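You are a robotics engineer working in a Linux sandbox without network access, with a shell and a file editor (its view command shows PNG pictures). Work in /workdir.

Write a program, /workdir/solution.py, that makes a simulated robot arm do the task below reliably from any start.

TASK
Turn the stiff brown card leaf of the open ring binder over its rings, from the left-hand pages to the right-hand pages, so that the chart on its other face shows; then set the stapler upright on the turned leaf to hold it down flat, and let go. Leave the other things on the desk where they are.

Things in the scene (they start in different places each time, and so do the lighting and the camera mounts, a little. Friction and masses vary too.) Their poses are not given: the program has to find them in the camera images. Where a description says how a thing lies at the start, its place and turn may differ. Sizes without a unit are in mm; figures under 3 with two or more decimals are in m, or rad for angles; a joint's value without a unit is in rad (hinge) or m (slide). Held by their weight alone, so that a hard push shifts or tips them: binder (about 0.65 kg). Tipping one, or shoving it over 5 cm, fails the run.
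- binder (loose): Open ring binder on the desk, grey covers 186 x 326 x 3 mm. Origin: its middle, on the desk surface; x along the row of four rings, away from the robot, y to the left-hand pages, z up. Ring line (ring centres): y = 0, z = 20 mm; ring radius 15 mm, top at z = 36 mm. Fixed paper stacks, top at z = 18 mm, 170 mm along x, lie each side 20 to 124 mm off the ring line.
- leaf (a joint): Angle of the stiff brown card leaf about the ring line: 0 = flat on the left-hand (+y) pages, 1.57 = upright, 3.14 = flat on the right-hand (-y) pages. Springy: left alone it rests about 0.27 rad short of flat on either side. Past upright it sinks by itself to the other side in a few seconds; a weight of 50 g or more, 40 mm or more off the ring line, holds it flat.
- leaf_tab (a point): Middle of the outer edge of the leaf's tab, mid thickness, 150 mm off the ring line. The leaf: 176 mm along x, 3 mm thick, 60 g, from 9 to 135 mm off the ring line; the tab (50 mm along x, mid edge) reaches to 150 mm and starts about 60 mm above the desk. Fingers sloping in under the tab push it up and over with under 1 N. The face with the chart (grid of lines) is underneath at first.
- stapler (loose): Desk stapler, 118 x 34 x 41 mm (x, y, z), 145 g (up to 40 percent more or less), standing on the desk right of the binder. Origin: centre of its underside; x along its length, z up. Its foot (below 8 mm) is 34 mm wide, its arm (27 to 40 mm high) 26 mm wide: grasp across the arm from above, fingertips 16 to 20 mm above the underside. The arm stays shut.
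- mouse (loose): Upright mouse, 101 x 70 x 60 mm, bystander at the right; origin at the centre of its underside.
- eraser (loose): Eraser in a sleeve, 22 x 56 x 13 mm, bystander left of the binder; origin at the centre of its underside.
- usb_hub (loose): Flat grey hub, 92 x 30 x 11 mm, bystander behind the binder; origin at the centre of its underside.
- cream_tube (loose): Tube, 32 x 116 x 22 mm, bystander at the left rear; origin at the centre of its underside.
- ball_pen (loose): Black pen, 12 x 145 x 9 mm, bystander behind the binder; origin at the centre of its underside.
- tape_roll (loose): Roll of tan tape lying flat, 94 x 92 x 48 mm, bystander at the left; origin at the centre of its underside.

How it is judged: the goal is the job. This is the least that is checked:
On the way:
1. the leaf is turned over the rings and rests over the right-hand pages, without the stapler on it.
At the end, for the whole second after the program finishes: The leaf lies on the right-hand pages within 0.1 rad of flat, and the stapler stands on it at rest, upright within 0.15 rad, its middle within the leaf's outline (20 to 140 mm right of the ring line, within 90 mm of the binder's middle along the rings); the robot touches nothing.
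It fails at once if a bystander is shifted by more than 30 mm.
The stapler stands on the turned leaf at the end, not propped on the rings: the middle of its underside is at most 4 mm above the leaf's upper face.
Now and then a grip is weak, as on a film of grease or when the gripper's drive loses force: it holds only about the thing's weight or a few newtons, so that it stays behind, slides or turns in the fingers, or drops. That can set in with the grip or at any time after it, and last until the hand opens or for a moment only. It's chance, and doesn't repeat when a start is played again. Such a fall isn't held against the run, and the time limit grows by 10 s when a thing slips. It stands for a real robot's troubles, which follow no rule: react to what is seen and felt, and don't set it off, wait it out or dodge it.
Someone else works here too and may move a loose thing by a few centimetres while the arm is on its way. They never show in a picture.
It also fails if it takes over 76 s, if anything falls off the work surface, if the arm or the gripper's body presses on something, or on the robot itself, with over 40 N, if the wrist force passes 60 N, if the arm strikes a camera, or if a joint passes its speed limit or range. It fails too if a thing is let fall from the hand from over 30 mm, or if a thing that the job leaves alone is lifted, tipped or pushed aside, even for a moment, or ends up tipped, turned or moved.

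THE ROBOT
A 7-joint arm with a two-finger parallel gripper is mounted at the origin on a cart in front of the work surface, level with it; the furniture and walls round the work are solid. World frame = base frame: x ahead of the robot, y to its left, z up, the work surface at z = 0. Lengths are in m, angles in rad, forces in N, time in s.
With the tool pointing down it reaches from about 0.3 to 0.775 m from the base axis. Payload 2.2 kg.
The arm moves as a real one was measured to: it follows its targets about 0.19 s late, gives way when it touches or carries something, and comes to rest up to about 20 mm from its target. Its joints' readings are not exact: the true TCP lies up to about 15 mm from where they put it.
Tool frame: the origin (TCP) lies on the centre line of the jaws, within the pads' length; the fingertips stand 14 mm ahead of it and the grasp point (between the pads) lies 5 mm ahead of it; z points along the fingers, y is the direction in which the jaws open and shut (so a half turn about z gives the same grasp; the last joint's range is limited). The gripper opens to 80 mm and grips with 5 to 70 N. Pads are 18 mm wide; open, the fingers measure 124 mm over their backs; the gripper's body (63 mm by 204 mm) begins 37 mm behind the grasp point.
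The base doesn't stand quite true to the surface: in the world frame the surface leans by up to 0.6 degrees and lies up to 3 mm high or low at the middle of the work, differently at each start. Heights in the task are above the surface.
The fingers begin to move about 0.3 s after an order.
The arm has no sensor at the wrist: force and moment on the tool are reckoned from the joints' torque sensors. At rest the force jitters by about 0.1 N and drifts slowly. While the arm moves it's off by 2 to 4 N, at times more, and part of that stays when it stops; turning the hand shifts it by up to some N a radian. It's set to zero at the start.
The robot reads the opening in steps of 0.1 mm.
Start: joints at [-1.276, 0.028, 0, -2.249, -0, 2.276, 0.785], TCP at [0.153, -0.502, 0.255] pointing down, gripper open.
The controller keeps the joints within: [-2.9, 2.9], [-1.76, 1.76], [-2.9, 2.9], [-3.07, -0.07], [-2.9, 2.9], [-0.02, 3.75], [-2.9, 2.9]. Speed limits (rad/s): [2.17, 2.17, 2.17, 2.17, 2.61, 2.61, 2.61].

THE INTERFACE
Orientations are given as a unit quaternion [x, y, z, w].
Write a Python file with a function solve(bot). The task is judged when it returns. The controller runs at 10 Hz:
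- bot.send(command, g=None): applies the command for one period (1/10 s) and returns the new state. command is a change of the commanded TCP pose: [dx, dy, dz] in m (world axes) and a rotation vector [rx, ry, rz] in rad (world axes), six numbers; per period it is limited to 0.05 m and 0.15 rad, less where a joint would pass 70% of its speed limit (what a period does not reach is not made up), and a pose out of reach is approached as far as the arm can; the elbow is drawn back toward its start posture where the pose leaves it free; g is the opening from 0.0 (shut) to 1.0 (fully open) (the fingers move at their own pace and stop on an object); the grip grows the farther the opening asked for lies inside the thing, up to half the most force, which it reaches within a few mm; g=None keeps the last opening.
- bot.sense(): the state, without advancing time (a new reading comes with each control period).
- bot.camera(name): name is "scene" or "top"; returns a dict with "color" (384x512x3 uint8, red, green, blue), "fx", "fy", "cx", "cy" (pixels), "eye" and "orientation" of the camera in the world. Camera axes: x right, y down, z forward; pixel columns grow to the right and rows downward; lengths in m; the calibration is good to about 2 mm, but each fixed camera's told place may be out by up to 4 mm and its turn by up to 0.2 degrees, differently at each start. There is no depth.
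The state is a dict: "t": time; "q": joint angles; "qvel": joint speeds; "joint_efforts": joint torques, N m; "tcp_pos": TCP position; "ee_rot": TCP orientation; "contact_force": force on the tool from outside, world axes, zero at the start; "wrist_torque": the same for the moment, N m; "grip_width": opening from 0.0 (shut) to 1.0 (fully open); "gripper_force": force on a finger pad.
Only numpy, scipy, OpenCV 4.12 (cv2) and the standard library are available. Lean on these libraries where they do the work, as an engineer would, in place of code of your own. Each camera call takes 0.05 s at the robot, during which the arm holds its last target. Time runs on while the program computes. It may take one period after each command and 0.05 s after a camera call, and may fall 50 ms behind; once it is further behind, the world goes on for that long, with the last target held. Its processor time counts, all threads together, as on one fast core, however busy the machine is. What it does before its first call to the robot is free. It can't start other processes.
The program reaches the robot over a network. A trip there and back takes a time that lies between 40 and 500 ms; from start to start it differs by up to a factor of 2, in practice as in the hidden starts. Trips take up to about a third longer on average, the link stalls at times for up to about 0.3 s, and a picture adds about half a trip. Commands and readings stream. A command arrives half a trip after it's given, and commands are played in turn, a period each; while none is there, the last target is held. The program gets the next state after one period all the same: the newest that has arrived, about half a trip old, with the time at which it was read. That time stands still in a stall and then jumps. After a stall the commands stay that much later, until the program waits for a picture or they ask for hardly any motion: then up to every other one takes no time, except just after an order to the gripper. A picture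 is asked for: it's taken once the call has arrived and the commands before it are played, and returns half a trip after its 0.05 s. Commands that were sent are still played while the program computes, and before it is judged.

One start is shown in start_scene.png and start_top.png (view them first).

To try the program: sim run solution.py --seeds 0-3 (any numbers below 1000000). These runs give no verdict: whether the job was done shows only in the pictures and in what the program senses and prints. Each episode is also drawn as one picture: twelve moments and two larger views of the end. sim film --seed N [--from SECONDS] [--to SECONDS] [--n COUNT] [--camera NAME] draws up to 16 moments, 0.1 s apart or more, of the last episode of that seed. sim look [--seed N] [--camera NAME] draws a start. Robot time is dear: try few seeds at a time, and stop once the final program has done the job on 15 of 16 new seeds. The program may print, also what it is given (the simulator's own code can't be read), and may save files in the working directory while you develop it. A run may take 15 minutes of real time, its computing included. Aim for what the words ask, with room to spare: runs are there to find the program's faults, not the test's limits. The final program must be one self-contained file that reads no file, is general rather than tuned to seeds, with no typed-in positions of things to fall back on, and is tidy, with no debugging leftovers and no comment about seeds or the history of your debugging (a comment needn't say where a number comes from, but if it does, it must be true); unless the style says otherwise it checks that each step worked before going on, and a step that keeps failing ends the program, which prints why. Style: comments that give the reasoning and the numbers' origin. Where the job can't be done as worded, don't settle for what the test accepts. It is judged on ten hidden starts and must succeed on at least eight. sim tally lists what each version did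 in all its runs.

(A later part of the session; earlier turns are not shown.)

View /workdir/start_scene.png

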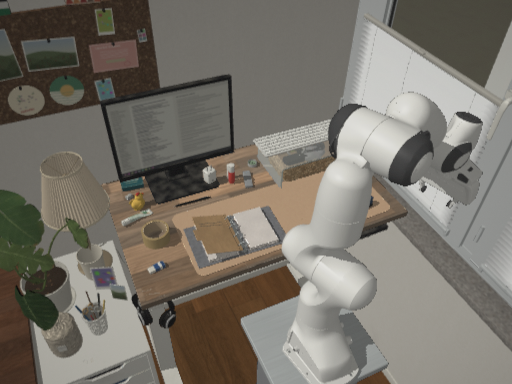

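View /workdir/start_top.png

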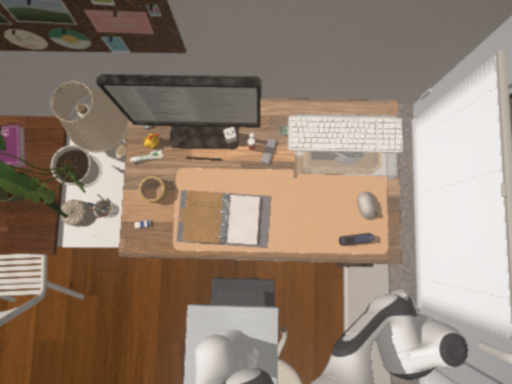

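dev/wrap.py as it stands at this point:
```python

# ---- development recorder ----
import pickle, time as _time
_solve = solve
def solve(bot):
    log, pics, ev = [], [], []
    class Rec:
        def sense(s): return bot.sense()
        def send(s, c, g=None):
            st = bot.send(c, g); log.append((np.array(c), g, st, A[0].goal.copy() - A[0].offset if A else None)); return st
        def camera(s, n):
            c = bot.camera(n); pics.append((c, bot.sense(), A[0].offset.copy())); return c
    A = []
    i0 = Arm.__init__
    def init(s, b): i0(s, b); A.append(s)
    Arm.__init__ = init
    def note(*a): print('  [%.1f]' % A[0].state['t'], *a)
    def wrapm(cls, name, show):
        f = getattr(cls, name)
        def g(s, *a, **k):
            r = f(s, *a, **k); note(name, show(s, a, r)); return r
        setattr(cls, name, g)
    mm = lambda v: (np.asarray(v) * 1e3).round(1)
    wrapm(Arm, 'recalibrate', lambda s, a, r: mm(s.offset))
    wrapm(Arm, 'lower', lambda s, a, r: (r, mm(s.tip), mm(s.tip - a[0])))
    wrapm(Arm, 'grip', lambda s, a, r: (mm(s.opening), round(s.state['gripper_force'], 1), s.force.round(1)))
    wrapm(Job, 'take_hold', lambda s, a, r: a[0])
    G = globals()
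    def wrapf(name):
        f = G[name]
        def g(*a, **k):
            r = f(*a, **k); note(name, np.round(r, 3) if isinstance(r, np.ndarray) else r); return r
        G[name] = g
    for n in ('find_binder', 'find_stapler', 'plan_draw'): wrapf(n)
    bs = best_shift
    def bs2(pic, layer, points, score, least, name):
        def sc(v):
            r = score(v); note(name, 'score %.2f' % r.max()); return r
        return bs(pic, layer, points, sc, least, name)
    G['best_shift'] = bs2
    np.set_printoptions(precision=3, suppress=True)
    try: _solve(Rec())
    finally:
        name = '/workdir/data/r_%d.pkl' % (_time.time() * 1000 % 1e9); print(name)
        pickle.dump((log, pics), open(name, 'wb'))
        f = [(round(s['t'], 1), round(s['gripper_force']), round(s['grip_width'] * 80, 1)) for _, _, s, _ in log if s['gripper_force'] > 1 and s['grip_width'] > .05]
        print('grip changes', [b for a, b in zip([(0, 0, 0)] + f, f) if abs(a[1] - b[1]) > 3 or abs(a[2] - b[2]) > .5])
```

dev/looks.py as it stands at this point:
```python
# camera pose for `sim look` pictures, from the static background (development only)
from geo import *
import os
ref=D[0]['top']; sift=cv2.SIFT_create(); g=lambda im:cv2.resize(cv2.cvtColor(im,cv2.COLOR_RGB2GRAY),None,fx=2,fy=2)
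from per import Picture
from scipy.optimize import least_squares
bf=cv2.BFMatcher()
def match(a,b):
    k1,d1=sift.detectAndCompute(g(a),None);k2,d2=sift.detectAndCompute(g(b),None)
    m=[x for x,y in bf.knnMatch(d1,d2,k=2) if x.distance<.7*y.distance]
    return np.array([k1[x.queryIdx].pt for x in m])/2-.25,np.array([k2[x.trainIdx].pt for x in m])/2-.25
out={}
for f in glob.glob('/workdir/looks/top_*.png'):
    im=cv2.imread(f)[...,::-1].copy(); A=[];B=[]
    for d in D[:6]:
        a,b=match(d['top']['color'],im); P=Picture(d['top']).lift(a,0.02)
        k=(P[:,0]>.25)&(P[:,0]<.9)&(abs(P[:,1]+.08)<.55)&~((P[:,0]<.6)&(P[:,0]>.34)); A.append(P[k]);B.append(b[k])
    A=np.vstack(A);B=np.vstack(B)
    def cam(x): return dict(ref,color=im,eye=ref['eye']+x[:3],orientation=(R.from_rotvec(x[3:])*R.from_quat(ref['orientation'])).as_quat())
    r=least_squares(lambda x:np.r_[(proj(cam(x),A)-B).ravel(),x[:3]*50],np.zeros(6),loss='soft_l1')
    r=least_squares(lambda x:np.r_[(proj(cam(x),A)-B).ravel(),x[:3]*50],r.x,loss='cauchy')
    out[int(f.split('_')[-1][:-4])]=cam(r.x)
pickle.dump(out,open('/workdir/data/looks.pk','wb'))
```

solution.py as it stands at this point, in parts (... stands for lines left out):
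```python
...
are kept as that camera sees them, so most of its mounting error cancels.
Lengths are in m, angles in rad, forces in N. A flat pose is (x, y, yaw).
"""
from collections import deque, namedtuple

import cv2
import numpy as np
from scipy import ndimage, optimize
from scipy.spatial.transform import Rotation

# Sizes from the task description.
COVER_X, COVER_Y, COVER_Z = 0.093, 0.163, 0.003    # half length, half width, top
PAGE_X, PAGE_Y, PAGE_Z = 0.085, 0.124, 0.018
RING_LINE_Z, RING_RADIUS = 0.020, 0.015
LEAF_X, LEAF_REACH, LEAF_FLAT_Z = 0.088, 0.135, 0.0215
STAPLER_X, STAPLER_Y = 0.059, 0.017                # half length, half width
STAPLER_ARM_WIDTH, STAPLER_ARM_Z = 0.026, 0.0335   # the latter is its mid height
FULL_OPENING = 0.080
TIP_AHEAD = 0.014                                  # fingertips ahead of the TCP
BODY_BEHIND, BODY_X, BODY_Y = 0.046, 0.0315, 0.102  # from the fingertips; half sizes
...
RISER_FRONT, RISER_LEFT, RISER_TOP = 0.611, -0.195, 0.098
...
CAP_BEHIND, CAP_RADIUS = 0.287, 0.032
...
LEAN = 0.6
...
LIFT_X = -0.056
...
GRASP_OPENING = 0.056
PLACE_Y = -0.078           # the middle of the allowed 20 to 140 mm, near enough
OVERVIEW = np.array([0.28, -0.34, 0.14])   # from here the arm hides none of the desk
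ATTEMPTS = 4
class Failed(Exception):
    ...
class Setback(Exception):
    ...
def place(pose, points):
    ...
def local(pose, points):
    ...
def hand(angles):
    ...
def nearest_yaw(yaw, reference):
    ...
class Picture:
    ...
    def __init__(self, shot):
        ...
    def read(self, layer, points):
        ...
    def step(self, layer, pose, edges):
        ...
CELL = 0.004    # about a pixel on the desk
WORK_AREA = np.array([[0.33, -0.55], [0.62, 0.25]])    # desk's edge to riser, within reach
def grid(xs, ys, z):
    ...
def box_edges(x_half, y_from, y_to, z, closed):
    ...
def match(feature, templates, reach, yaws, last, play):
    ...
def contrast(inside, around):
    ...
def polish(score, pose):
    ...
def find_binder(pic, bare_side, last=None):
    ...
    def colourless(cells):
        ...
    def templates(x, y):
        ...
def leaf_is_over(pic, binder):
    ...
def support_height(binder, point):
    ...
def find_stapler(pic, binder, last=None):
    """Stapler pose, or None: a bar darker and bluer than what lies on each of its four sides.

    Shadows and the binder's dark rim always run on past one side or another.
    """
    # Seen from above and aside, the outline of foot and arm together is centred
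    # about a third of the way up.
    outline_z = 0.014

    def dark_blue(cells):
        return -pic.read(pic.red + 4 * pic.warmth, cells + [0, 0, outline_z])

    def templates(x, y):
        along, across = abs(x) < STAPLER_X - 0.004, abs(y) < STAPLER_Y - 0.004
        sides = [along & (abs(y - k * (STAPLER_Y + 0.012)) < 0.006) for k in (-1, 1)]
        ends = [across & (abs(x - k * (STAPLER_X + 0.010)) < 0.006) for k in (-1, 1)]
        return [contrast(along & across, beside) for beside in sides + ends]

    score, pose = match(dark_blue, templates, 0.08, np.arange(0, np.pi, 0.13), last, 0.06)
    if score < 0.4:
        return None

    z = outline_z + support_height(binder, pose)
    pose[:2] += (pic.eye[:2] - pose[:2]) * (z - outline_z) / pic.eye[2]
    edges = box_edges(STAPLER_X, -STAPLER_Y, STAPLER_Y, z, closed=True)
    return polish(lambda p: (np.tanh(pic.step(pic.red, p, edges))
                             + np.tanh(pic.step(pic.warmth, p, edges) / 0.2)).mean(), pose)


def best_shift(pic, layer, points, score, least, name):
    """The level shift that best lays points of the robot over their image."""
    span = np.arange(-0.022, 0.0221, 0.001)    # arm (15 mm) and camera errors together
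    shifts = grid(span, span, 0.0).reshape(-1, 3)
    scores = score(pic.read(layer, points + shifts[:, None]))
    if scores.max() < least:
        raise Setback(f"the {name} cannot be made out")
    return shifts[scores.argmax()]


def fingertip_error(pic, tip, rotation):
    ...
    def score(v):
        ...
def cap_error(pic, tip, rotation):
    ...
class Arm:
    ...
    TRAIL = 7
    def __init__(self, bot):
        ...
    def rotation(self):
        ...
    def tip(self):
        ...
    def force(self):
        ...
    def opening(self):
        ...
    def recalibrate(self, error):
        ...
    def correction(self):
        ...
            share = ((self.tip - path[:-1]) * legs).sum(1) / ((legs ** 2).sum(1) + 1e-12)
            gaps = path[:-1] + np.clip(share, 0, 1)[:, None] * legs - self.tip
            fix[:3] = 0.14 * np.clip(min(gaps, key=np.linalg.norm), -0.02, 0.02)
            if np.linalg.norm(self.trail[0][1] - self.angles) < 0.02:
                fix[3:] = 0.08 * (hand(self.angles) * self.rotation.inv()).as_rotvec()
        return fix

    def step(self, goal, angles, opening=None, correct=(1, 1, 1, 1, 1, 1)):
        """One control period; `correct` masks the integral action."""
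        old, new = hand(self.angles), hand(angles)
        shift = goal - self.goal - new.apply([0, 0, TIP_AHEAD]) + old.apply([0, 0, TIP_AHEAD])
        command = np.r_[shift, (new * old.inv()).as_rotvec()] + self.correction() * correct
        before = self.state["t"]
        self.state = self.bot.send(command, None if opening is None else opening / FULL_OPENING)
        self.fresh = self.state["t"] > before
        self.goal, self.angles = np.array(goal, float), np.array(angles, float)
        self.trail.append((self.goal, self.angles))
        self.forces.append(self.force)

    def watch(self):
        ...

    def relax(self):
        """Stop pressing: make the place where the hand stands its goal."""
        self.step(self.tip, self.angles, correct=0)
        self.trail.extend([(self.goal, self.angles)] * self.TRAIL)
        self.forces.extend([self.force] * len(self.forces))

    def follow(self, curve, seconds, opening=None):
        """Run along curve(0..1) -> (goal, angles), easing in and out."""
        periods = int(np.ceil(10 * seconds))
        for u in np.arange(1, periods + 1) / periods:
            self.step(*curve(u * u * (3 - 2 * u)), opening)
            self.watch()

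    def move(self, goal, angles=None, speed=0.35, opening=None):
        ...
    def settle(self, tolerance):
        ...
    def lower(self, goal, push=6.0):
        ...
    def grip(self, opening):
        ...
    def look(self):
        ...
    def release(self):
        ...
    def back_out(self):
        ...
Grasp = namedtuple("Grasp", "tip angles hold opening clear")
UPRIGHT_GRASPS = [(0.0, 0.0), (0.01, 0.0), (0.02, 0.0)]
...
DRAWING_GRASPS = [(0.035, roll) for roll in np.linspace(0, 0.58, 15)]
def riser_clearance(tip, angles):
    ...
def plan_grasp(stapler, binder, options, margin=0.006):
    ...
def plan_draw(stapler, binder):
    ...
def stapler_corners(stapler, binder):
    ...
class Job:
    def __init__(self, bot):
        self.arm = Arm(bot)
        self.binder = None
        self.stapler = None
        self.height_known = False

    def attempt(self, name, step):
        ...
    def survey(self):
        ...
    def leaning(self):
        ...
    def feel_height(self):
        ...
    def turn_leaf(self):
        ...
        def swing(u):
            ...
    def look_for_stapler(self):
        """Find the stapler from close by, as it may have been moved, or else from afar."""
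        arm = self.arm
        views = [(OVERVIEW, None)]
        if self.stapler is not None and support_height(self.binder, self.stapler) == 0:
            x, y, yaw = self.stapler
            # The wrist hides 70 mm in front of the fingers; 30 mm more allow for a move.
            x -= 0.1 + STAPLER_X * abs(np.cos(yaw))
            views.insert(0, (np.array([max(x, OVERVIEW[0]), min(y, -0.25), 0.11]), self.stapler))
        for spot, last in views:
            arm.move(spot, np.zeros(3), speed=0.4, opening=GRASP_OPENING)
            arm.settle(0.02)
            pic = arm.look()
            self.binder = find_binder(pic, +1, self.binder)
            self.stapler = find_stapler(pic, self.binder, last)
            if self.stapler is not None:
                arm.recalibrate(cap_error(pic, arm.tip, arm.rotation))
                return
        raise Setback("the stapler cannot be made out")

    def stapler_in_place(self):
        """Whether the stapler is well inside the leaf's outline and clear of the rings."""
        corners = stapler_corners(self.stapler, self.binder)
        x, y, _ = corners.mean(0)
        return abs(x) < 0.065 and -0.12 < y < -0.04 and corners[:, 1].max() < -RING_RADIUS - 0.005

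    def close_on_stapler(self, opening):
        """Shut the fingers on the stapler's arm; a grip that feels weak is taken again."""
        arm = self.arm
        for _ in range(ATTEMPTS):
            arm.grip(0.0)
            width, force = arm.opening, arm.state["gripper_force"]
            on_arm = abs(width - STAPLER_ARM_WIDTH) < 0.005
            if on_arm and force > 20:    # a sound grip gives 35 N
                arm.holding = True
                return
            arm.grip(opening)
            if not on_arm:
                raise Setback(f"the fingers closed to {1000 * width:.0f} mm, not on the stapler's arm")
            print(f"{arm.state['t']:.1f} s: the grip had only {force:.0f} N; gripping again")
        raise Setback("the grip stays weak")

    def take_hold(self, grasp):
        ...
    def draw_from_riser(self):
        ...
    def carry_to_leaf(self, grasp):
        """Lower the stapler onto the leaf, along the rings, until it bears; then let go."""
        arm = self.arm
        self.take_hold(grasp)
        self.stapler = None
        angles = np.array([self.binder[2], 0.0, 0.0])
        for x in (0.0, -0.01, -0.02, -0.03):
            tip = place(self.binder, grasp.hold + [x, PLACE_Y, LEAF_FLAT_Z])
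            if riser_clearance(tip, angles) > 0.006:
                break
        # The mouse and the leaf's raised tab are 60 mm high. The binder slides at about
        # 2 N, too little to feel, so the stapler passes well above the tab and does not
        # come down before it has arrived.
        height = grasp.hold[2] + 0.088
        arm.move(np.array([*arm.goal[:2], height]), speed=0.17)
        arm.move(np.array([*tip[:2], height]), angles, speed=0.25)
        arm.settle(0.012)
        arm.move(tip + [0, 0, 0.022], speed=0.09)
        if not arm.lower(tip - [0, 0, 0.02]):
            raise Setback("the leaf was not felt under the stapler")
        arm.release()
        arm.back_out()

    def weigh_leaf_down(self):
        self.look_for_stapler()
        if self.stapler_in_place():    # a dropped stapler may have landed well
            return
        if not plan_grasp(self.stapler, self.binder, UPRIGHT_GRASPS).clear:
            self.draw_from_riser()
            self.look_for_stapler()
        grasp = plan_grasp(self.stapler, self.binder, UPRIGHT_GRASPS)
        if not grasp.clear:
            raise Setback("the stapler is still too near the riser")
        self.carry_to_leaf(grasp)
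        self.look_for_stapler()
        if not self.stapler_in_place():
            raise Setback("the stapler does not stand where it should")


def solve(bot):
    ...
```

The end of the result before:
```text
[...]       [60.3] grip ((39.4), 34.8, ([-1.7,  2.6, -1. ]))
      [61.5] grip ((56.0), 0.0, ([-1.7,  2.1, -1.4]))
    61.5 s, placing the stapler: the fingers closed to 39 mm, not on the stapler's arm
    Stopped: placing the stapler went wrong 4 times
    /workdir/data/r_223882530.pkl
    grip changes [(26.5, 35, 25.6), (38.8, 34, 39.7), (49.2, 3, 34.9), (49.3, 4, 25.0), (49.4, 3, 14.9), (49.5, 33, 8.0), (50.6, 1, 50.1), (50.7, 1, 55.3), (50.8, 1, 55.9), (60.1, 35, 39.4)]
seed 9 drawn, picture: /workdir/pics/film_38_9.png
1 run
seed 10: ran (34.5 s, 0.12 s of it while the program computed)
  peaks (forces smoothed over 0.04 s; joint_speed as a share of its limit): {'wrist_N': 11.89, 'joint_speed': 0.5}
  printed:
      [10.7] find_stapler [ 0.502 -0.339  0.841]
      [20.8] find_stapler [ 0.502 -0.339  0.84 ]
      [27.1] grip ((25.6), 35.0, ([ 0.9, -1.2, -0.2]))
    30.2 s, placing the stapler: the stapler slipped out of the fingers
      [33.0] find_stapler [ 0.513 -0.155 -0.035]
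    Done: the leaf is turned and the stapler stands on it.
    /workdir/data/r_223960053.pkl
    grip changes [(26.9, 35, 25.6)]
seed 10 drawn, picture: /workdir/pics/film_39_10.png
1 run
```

```bash
cd /workdir; cat > dev/ly.py <<'E'
import pickle,sys,numpy as np
sys.path.insert(0,'.')
from solution import *
rows=[]
for f in sys.argv[1:]:
    log,pics=pickle.load(open(f,'rb')); b=find_binder(Picture(pics[0][0]),-1); row=[]
    for c,s,off in pics:
        if s['t']<19: continue
        pic=Picture(c); st=find_stapler(pic,b)
        if st is None: continue
        P=place(st,grid(np.arange(.08,-.08,-.0005),np.arange(.05,-.05,-.0005),.014+support_height(b,st)).reshape(-1,3))
        im=np.stack([pic.read(c['color'][...,k].astype(float),P) for k in(2,1,0)],-1).reshape(320,200,3); im=(255*(im/255)**.7).astype(np.uint8).copy()
        cv2.rectangle(im,(66,42),(134,278),(0,255,0)); rows.append(im)
while len(rows)%9: rows.append(rows[0]*0)
cv2.imwrite('pics/v.png',np.vstack([np.hstack(rows[i:i+9]) for i in range(0,len(rows),9)]))
E
python3 dev/ly.py data/r_223393439.pkl data/r_223628905.pkl data/r_223882530.pkl data/r_223960053.pkl data/r_223187062.pkl;  sim film --seed 11 --from 27.6 --to 29.1 --n 12 --camera scene
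```

View /workdir/pics/v.png

View /workdir/pics/film_37_11.png

```text
picture: /workdir/pics/part_2_11.png
```

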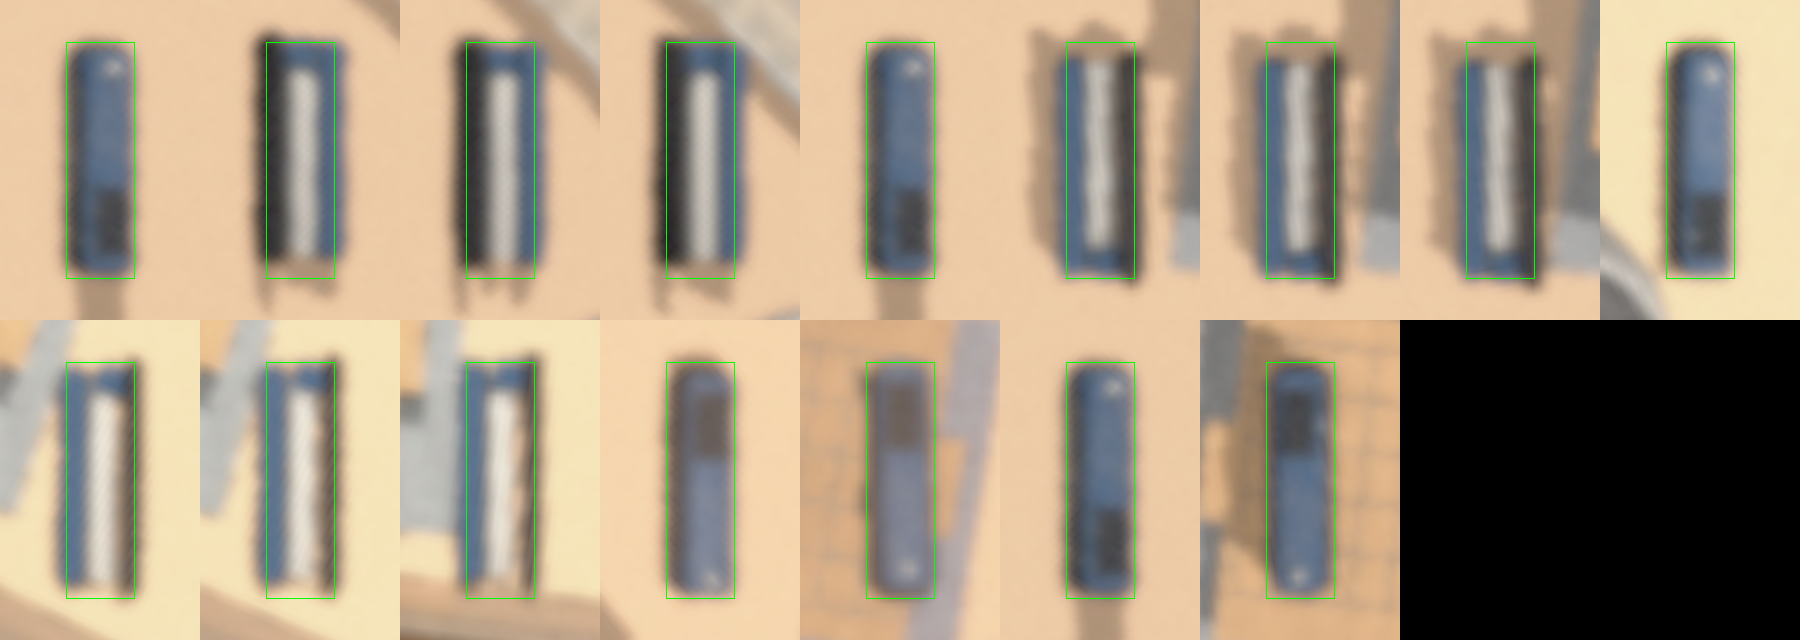

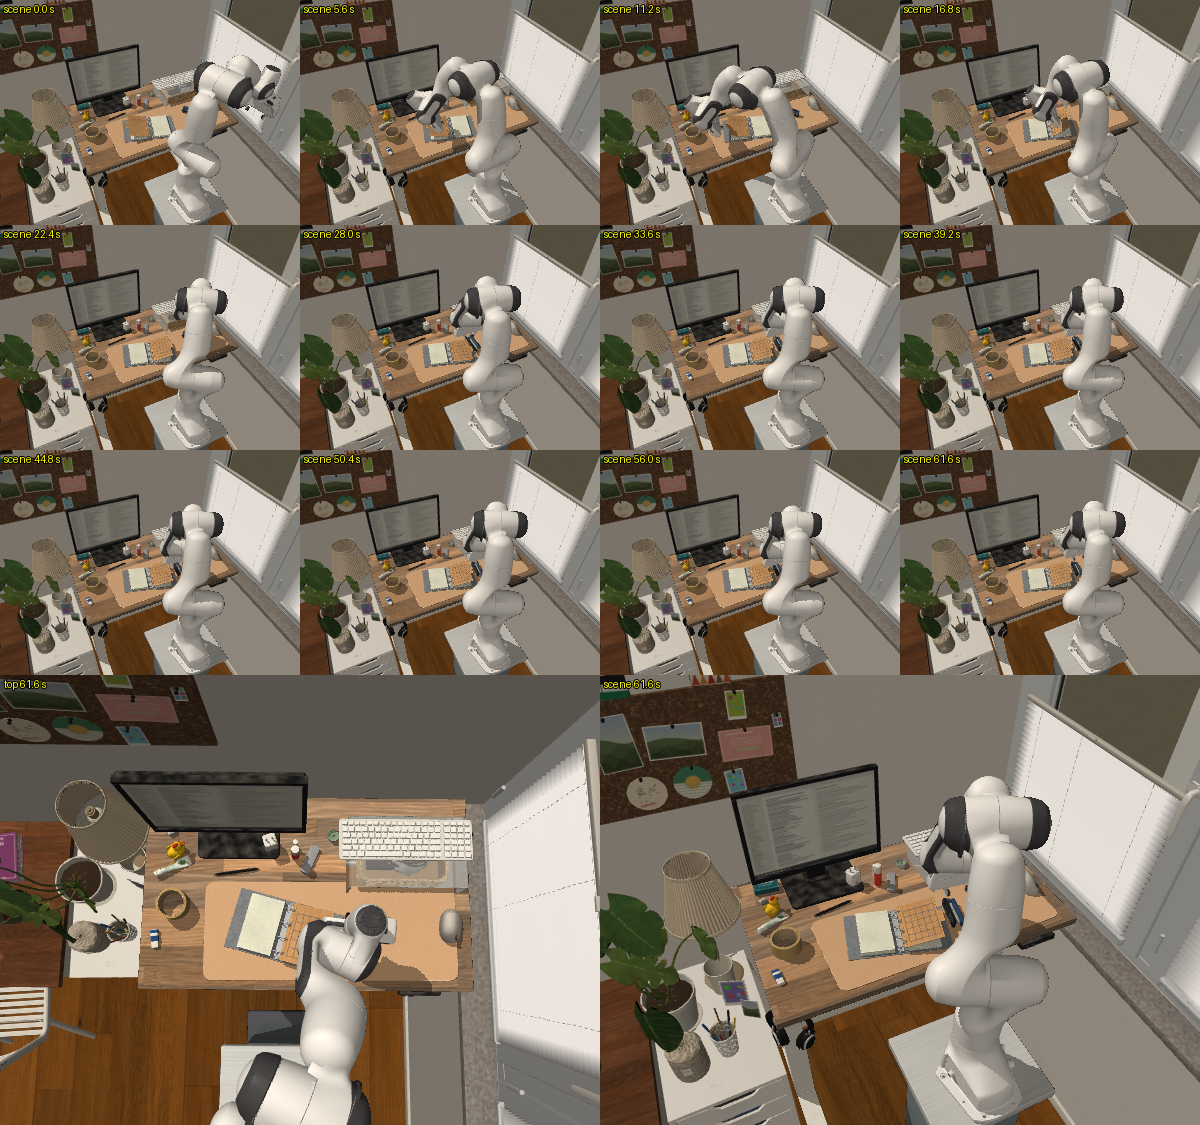

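```bash
cd /workdir; python3 - <<'E'
s=open('solution.py').read()
def rep(a,b):
    global s
    assert s.count(a)==1,a
    s=s.replace(a,b)
rep('''def best_shift(''','''def find_raised_foot(pic, stapler, binder):
    """None if the stapler stands; if it lies on its side, the pose of its foot's upper
    edge, with x pointing the way it has to roll to stand again.

    Lying, it shows the bright magazine as a stripe between blue arm and black foot.
    """
    across = np.arange(-24, 25)    # mm
    strip = grid(np.linspace(-0.03, 0.03, 11), across / 1000, support_height(binder, stapler) + 0.027)
    points = place(stapler, strip.reshape(-1, 3))
    red, warmth = (pic.read(layer, points).reshape(11, -1).mean(0) for layer in (pic.red, pic.warmth))
    stripe = red[12:-12] - np.maximum(red[:-24], red[24:])    # arm and foot are 12 mm to each side
    i = stripe.argmax()
    if stripe[i] < 0.25:
        return None
    side = 1 if warmth[i + 24] > warmth[i] else -1
    edge = place(stapler, [0, across[i + 12] / 1000 + side * 0.019, 0])
    return np.array([*edge[:2], stapler[2] + side * np.pi / 2])


def best_shift(''')
rep('def follow(self, curve, seconds, opening=None):','def follow(self, curve, seconds, opening=None, correct=1):')
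rep('self.step(*curve(u * u * (3 - 2 * u)), opening)','self.step(*curve(u * u * (3 - 2 * u)), opening, correct)')
rep('correct=(1, 1, 1, 1, 1, 1)):','correct=1):')
rep('''        self.stapler = None
        self.height_known''','''        self.stapler = None
        self.raised_foot = None
        self.height_known''')
rep('''                arm.recalibrate(cap_error(''','''                self.raised_foot = find_raised_foot(pic, self.stapler, self.binder)
                arm.recalibrate(cap_error(''')
rep('''        """Whether the stapler is well inside the leaf's outline and clear of the rings."""
''','''        """Whether the stapler stands well inside the leaf's outline and clear of the rings."""
        if self.raised_foot is not None:
            return False
''')
rep('''    def close_on_stapler(''','''    def stand_up(self):
        """Roll a fallen stapler back onto its foot with the shut fingertips.

        The hand is too wide to turn it a quarter turn near the desk. So the fingers
        press on the foot's upper edge and pull it over the lower one; from about
        55 degrees on, the stapler falls upright by itself.
        """
        arm, edge = self.arm, self.raised_foot
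        top = support_height(self.binder, self.stapler) + 2 * STAPLER_Y
        yaw = nearest_yaw(edge[2], 0.0)
        # Leaning the way they pull, the fingers bear right above the lower edge,
        # which then needs little friction to stay put.
        angles = np.array([yaw, 0.3 * np.cos(edge[2] - yaw), 0.0])
        arm.move(place(edge, [0, 0, 0.1]), angles, opening=0.0)
        arm.settle(0.012)
        arm.move(place(edge, [0, 0, top + 0.022]), speed=0.12)
        arm.settle(0.004)
        if not arm.lower(place(edge, [0, 0, top - 0.015])):
            raise Setback("the fallen stapler was not felt")
        start = np.array([*arm.goal[:2], edge[2]])
        top = arm.goal[2]

        # The edge's arc, 8 mm lower so as to press with about 8 N, then clear of the stapler.
        def pull(u):
            knots = [0, 0.15, 0.4, 0.75, 1]
            return place(start, [np.interp(u, knots, [0, 0, 0.018, 0.04, 0.06]), 0,
                                 top - np.interp(u, knots, [0, 0.008, 0.009, 0.019, 0.015])]), angles
        arm.follow(pull, 2.6, correct=0)
        arm.settle(0.02)
        arm.back_out()

    def close_on_stapler(''')
rep('''        if not plan_grasp(self.stapler, self.binder, UPRIGHT_GRASPS).clear:
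''','''        if self.raised_foot is not None:
            self.stand_up()
            self.look_for_stapler()
            if self.raised_foot is not None:
                raise Setback("the stapler still lies on its side")
        if not plan_grasp(self.stapler, self.binder, UPRIGHT_GRASPS).clear:
''')
open('solution.py','w').write(s)
w=open('dev/wrap.py').read()
w=w.replace("'plan_draw'","'plan_draw', 'find_raised_foot'")
open('dev/wrap.py','w').write(w)
E
cat > dev/t.py <<'E'
import pickle,sys,glob
sys.path.insert(0,'/workdir')
import solution as S
from solution import *
src=open('/workdir/solution.py').read().replace("    if stripe[i] < 0.25:","    LOG.append((stripe[i],warmth[i+24]-warmth[i]))\n    if stripe[i] < 0.25:").replace("    if score < 0.4:\n        return None","    SC.append(score)\n    if score < 0.4:\n        return None")
G={'LOG':[],'SC':[]};exec(src,G)
L=pickle.load(open('/workdir/data/looks.pk','rb'))
for s in L:
    pic=Picture(L[s]); b=find_binder(pic,-1); G['find_raised_foot'](pic,find_stapler(pic,b),b)
print(np.sort(np.array(G['LOG'])[:,0])[-6:])
for f in sorted(glob.glob('/workdir/data/r_*')):
    log,pics=pickle.load(open(f,'rb')); b=find_binder(Picture(pics[0][0]),-1); o=[]
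    for c,s,off in pics:
        if s['t']<28: continue
        pic=Picture(c); st=G['find_stapler'](pic,b)
        if st is not None: G['find_raised_foot'](pic,st,b); o.append(np.round([G['SC'][-1],*G['LOG'][-1]],2))
    print(f[-13:],*o)
E
python3 dev/t.py
cat > dev/rundrop.sh <<'E'
cd /workdir; (cat solution.py dev/wrap.py; echo "DROP=$2"; cat dev/drop.py) > dev/rec_drop.py; sim run dev/rec_drop.py --seeds $1 | grep -v -e recal -e score -e take_hold | sed 's/np.float64//g; s/array//g' | sed '4,8d'
E
bash dev/rundrop.sh 11 21; bash dev/rundrop.sh 11 12
```

```text
[-0.02910566 -0.02769947 -0.02624655 -0.01793861 -0.0140667  -0.01002502]
220635592.pkl [ 2.25 -0.08  0.19]
220695182.pkl [ 2.09 -0.22  0.1 ] [ 2.25 -0.08  0.13]
220926095.pkl [ 1.49 -0.03 -0.11]
220945026.pkl [ 1.88 -0.11  0.16]
220979898.pkl [ 2.02 -0.12 -0.06]
220992336.pkl [ 2.16 -0.02  0.04]
221156514.pkl [ 2.22 -0.1   0.07]
221370090.pkl [ 2.1  -0.07  0.16]
221526986.pkl [ 1.52 -0.11  0.07] [ 1.52 -0.12  0.07] [ 1.52 -0.12  0.07]
221674173.pkl [ 1.81 -0.09 -0.04]
221847137.pkl [ 2.05 -0.09 -0.  ]
222139444.pkl [ 1.52 -0.09  0.1 ] [ 1.56 -0.06  0.11]
222349514.pkl [ 1.24 -0.11  0.  ] [ 1.24 -0.11 -0.03] [ 1.23 -0.11 -0.03]
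222523079.pkl [ 1.71 -0.01  0.16] [ 1.99 -0.15 -0.01]
222744870.pkl [ 1.19 -0.1  -0.07] [ 1.04 -0.05  0.03]
222931949.pkl [ 1.84 -0.15  0.15]
223088480.pkl [ 1.84 -0.16  0.14]
223187062.pkl [ 1.81 -0.14  0.17]
223393439.pkl [1.35 1.11 0.18] [1.36 1.11 0.17] [1.13 1.11 0.17]
223628905.pkl [ 1.25  1.06 -0.22] [ 1.18  1.05 -0.23] [ 0.87  1.04 -0.22]
223882530.pkl [ 0.96  0.94 -0.2 ] [ 0.9   0.95 -0.2 ] [ 0.86  0.87 -0.21]
223960053.pkl [ 1.05 -0.05  0.1 ]
seed 11: ran (63.39 s, 0.26 s of it while the program computed)
  peaks (forces smoothed over 0.04 s; joint_speed as a share of its limit): {'wrist_N': 12.56, 'joint_speed': 0.44}
  printed:
      [19.6] find_binder [ 0.481 -0.027 -0.262]
      [19.6] find_stapler [ 0.495 -0.335  0.659]
      [19.6] find_raised_foot None
      [24.5] lower (False, ([ 494.7, -335.3,   24.9]), ([ 0. , -0.3,  0.9]))
      [25.5] grip ((25.6), 35.0, ([-0.1,  0.1,  1.1]))
    28.4 s, placing the stapler: the stapler slipped out of the fingers
      [30.9] find_binder [ 0.481 -0.027 -0.26 ]
      [30.9] find_stapler [ 0.469 -0.232  3.005]
      [30.9] find_raised_foot [ 0.472 -0.212  1.435]
      [36.7] lower (True, ([ 471.5, -211.6,   33.6]), ([-0. ,  0.2, 14.6]))
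      [43.7] find_binder [ 0.487  0.009 -0.258]
      [43.7] find_stapler [ 0.487 -0.186  3.11 ]
      [43.7] find_raised_foot None
      [49.5] lower (False, ([ 487.2, -186.1,   25.5]), ([0.1, 0.3, 1.5]))
      [50.5] grip ((25.8), 5.4, ([0.6, 0.4, 1.2]))
      [51.6] grip ((56.0), 0.2, ([ 1.6, -0.1,  0.1]))
    51.6 s: the grip had only 5 N; gripping again
      [52.6] grip ((25.6), 35.0, ([2.3, 0.4, 0.6]))
      [57.7] lower (True, ([467.1, -65.9,  47.1]), ([-0.1,  0.2, 21.6]))
      [58.9] grip ((56.0), 0.0, ([ 1.3,  0. , -0.2]))
      [62.0] find_binder [ 0.487  0.009 -0.26 ]
      [62.0] find_stapler [ 0.468 -0.065  2.901]
      [62.0] find_raised_foot None
    Done: the leaf is turned and the stapler stands on it.
    /workdir/data/r_224264679.pkl
    grip changes [(25.3, 35, 25.6), (50.5, 5, 25.8), (52.4, 35, 25.6)]
seed 11 drawn, picture: /workdir/pics/film_40_11.png
1 run
seed 11: ran (56.87 s, 0.21 s of it while the program computed)
  peaks (forces smoothed over 0.04 s; joint_speed as a share of its limit): {'wrist_N': 12.56, 'joint_speed': 0.49}
  printed:
      [19.6] find_binder [ 0.481 -0.027 -0.262]
      [19.6] find_stapler [ 0.495 -0.335  0.659]
      [19.6] find_raised_foot None
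      [24.5] lower (False, ([ 494.7, -335.3,   24.9]), ([-0. , -0.3,  0.9]))
      [25.5] grip ((25.6), 35.0, ([-0.1,  0.1,  1. ]))
    27.5 s, placing the stapler: the stapler slipped out of the fingers
      [29.8] find_binder [ 0.481 -0.027 -0.26 ]
      [29.8] find_stapler [ 0.523 -0.381  0.695]
      [29.8] find_raised_foot [ 0.509 -0.365  2.266]
      [35.0] lower (False, ([ 508.9, -364.9,   20.4]), ([-0.3,  0.1,  1.4]))
    35.0 s, placing the stapler: the fallen stapler was not felt
      [38.6] find_binder [ 0.481 -0.027 -0.261]
      [38.6] find_stapler [ 0.526 -0.381  0.701]
      [38.6] find_raised_foot [ 0.514 -0.366  2.272]
      [44.7] lower (False, ([ 514.1, -365.9,   20.2]), ([0.5, 0.2, 1.2]))
    44.7 s, placing the stapler: the fallen stapler was not felt
      [48.0] find_binder [ 0.481 -0.027 -0.262]
      [48.0] find_stapler [ 0.533 -0.383  0.706]
      [48.0] find_raised_foot [ 0.52  -0.367  2.276]
      [54.2] lower (False, ([ 520. , -366.9,   20.4]), ([0.4, 0.3, 1.4]))
    54.2 s, placing the stapler: the fallen stapler was not felt
    Stopped: placing the stapler went wrong 4 times
    /workdir/data/r_224429787.pkl
    grip changes [(25.3, 35, 25.6)]
seed 11 drawn, picture: /workdir/pics/film_41_11.png
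1 run
```

```bash
cd /workdir; python3 - <<'E'
s=open('solution.py').read()
def rep(a,b):
    global s
    assert s.count(a)==1,a
    s=s.replace(a,b)
rep('side * 0.019, 0])','side * 0.014, 0])')
rep('if stripe[i] < 0.25:','if stripe[i] < 0.35:    # about 1 lying, below 0 standing')
a=s.index('        if not arm.lower(place(edge'); b=s.index('    def close_on_stapler')
s=s[:a]+'''        if not arm.lower(place(edge, [0, 0, top - 0.015])) or arm.tip[2] > top + 0.012:
            raise Setback("the fallen stapler's foot was not felt")
        start, top = np.array([*arm.goal[:2], edge[2]]), arm.goal[2]

        # Pulled the other way the stapler only slides, which makes room for the roll
        # if the binder (from the leaf: its rings) or the riser is in the way.
        for retreat in np.arange(0, 0.071, 0.01):
            x, y, _ = abs(local(self.binder, place(start, [0.09 - retreat, 0, 0])))
            blocked = x < COVER_X + 0.02 and y < (RING_RADIUS if on_leaf else COVER_Y - 0.01)
            if not blocked and riser_clearance(place(start, [0.06 - retreat, 0, top - 0.02]), angles) > 0:
                break

        # Aiming 8 mm too low presses with about 8 N. The pull follows the edge's arc
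        # and then runs on until the fingers are clear of the standing stapler.
        way = np.array([[0, 0, 0], [0, 0, -0.008], [-retreat, 0, -0.008], [0.018 - retreat, 0, -0.009],
                        [0.04 - retreat, 0, -0.019], [0.06 - retreat, 0, -0.015]])
        times = np.cumsum([0, 0.4, 0.01 + 20 * retreat, 0.7, 0.9, 0.6])
        path = interpolate.interp1d(times / times[-1], place(start, way + [0, 0, top]), axis=0)
        arm.follow(lambda u: (path(u), angles), times[-1], correct=0)
        arm.grip(0.0)
        arm.back_out()

'''+s[b:]
rep('''        top = support_height(self.binder, self.stapler) + 2 * STAPLER_Y
''','''        support = support_height(self.binder, self.stapler)
        top, on_leaf = support + 2 * STAPLER_Y, support == LEAF_FLAT_Z
''')
rep('''        arm.grip(0.0)
        arm.back_out()
''','''        arm.follow(lambda u: (arm.goal, angles), 0.5, correct=0)    # let the arm catch up
        arm.back_out()
''')
rep('from scipy import ndimage','from scipy import interpolate, ndimage')
open('solution.py','w').write(s)
E
bash dev/rundrop.sh 11 21; bash dev/rundrop.sh 11 12;  bash dev/rundrop.sh 9 19
```

```text
seed 11: ran (64.12 s, 0.27 s of it while the program computed)
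  peaks (forces smoothed over 0.04 s; joint_speed as a share of its limit): {'wrist_N': 12.56, 'joint_speed': 0.44}
  printed:
      [19.6] find_binder [ 0.481 -0.027 -0.262]
      [19.6] find_stapler [ 0.495 -0.335  0.659]
      [19.6] find_raised_foot None
      [24.4] lower (False, ([ 494.6, -335.2,   25. ]), ([-0.1, -0.3,  1. ]))
      [25.5] grip ((25.6), 35.0, ([0.4, 0.1, 1. ]))
    28.5 s, placing the stapler: the stapler slipped out of the fingers
      [31.1] find_binder [ 0.481 -0.027 -0.26 ]
      [31.1] find_stapler [ 0.47  -0.232  3.015]
      [31.1] find_raised_foot [ 0.471 -0.217  1.444]
      [37.1] lower (True, ([ 472.5, -217.4,   35.1]), ([ 1. , -0.4, 16.1]))
      [45.7] find_binder [ 0.481 -0.027 -0.262]
      [45.7] find_stapler [ 0.478 -0.254  3.07 ]
      [45.7] find_raised_foot None
      [51.7] lower (False, ([ 478.2, -253.5,   25.2]), ([0. , 0.4, 1.2]))
      [52.8] grip ((25.6), 21.8, ([ 0.5,  0.1, -0. ]))
      [58.4] lower (True, ([ 462.8, -102.3,   45.8]), ([ 2.5, -0.3, 20.3]))
      [59.7] grip ((56.0), 0.0, ([ 0.3, -0.6,  0.8]))
      [62.7] find_binder [ 0.481 -0.027 -0.26 ]
      [62.7] find_stapler [ 0.465 -0.101  2.894]
      [62.7] find_raised_foot None
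    Done: the leaf is turned and the stapler stands on it.
    /workdir/data/r_224580146.pkl
    grip changes [(25.2, 35, 25.6), (52.8, 22, 25.6), (53.5, 35, 25.6)]
seed 11 drawn, picture: /workdir/pics/film_42_11.png
1 run
seed 11: ran (59.63 s, 0.27 s of it while the program computed)
  peaks (forces smoothed over 0.04 s; joint_speed as a share of its limit): {'wrist_N': 12.56, 'joint_speed': 0.53}
  printed:
      [19.6] find_binder [ 0.481 -0.027 -0.262]
      [19.6] find_stapler [ 0.495 -0.335  0.659]
      [19.6] find_raised_foot None
      [24.5] lower (False, ([ 494.7, -335.2,   24.9]), ([-0. , -0.3,  0.9]))
      [25.5] grip ((25.6), 35.0, ([-0.1, -0. ,  1. ]))
    27.5 s, placing the stapler: the stapler slipped out of the fingers
      [29.8] find_binder [ 0.481 -0.027 -0.26 ]
      [29.8] find_stapler [ 0.523 -0.381  0.69 ]
      [29.8] find_raised_foot [ 0.513 -0.369  2.261]
      [34.7] lower (True, ([ 514.1, -370.1,   35.9]), ([ 0.8, -0.7, 16.9]))
      [41.3] find_binder [ 0.481 -0.027 -0.26 ]
      [41.3] find_stapler [ 0.503 -0.347  0.692]
      [41.3] find_raised_foot None
      [47.2] lower (False, ([ 502.9, -347.3,   25.4]), ([-0.2,  0.1,  1.4]))
      [48.3] grip ((25.6), 34.9, ([0.9, 0.7, 2. ]))
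      [54.1] lower (True, ([ 461.9, -103.5,   43.7]), ([ 1. , -1.5, 18.2]))
      [55.3] grip ((56.0), 0.0, ([ 0.7, -0.3,  1.1]))
      [58.2] find_binder [ 0.481 -0.027 -0.258]
      [58.2] find_stapler [ 0.459 -0.104  2.898]
      [58.2] find_raised_foot None
    Done: the leaf is turned and the stapler stands on it.
    /workdir/data/r_224662210.pkl
    grip changes [(25.3, 35, 25.6)]
seed 11 drawn, picture: /workdir/pics/film_43_11.png
1 run
seed 9: ran (62.68 s, 0.23 s of it while the program computed)
  peaks (forces smoothed over 0.04 s; joint_speed as a share of its limit): {'wrist_N': 8.84, 'joint_speed': 0.53}; upsets: ['stapler was moved 22 mm at 18.6 s']
  printed:
      [20.4] find_binder [0.446 0.089 0.157]
      [20.4] find_stapler [ 0.476 -0.273  1.082]
      [20.4] find_raised_foot None
      [25.8] lower (False, ([ 476.4, -273.3,   25. ]), ([ 0. , -0.5,  1. ]))
      [26.8] grip ((25.6), 35.0, ([-3.7,  1.1, -0.7]))
    29.6 s, placing the stapler: the stapler slipped out of the fingers
      [32.2] find_binder [0.447 0.089 0.158]
      [32.2] find_stapler [ 0.417 -0.121  0.541]
      [32.2] find_raised_foot [ 0.425 -0.134 -1.03 ]
      [37.3] lower (True, ([ 426.2, -133.2,   36. ]), ([ 1.3,  1.1, 17. ]))
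      [44.1] find_binder [0.447 0.089 0.159]
      [44.1] find_stapler [ 0.442 -0.137  0.521]
      [44.1] find_raised_foot None
      [49.9] lower (False, ([ 441.8, -137.4,   25.1]), ([ 0. , -0.2,  1.1]))
      [50.9] grip ((25.6), 34.9, ([-3.4,  1.9, -0.1]))
      [56.4] lower (True, ([461.8,  12.6,  44.9]), ([ 2.8,  0.2, 19.4]))
      [57.5] grip ((56.0), 0.0, ([-1.1,  1. , -1. ]))
      [61.3] find_binder [0.447 0.09  0.161]
      [61.3] find_stapler [0.463 0.013 0.166]
      [61.3] find_raised_foot None
    Done: the leaf is turned and the stapler stands on it.
    /workdir/data/r_224777298.pkl
    grip changes [(26.7, 35, 25.6)]
seed 9 drawn, picture: /workdir/pics/film_44_9.png
1 run
```

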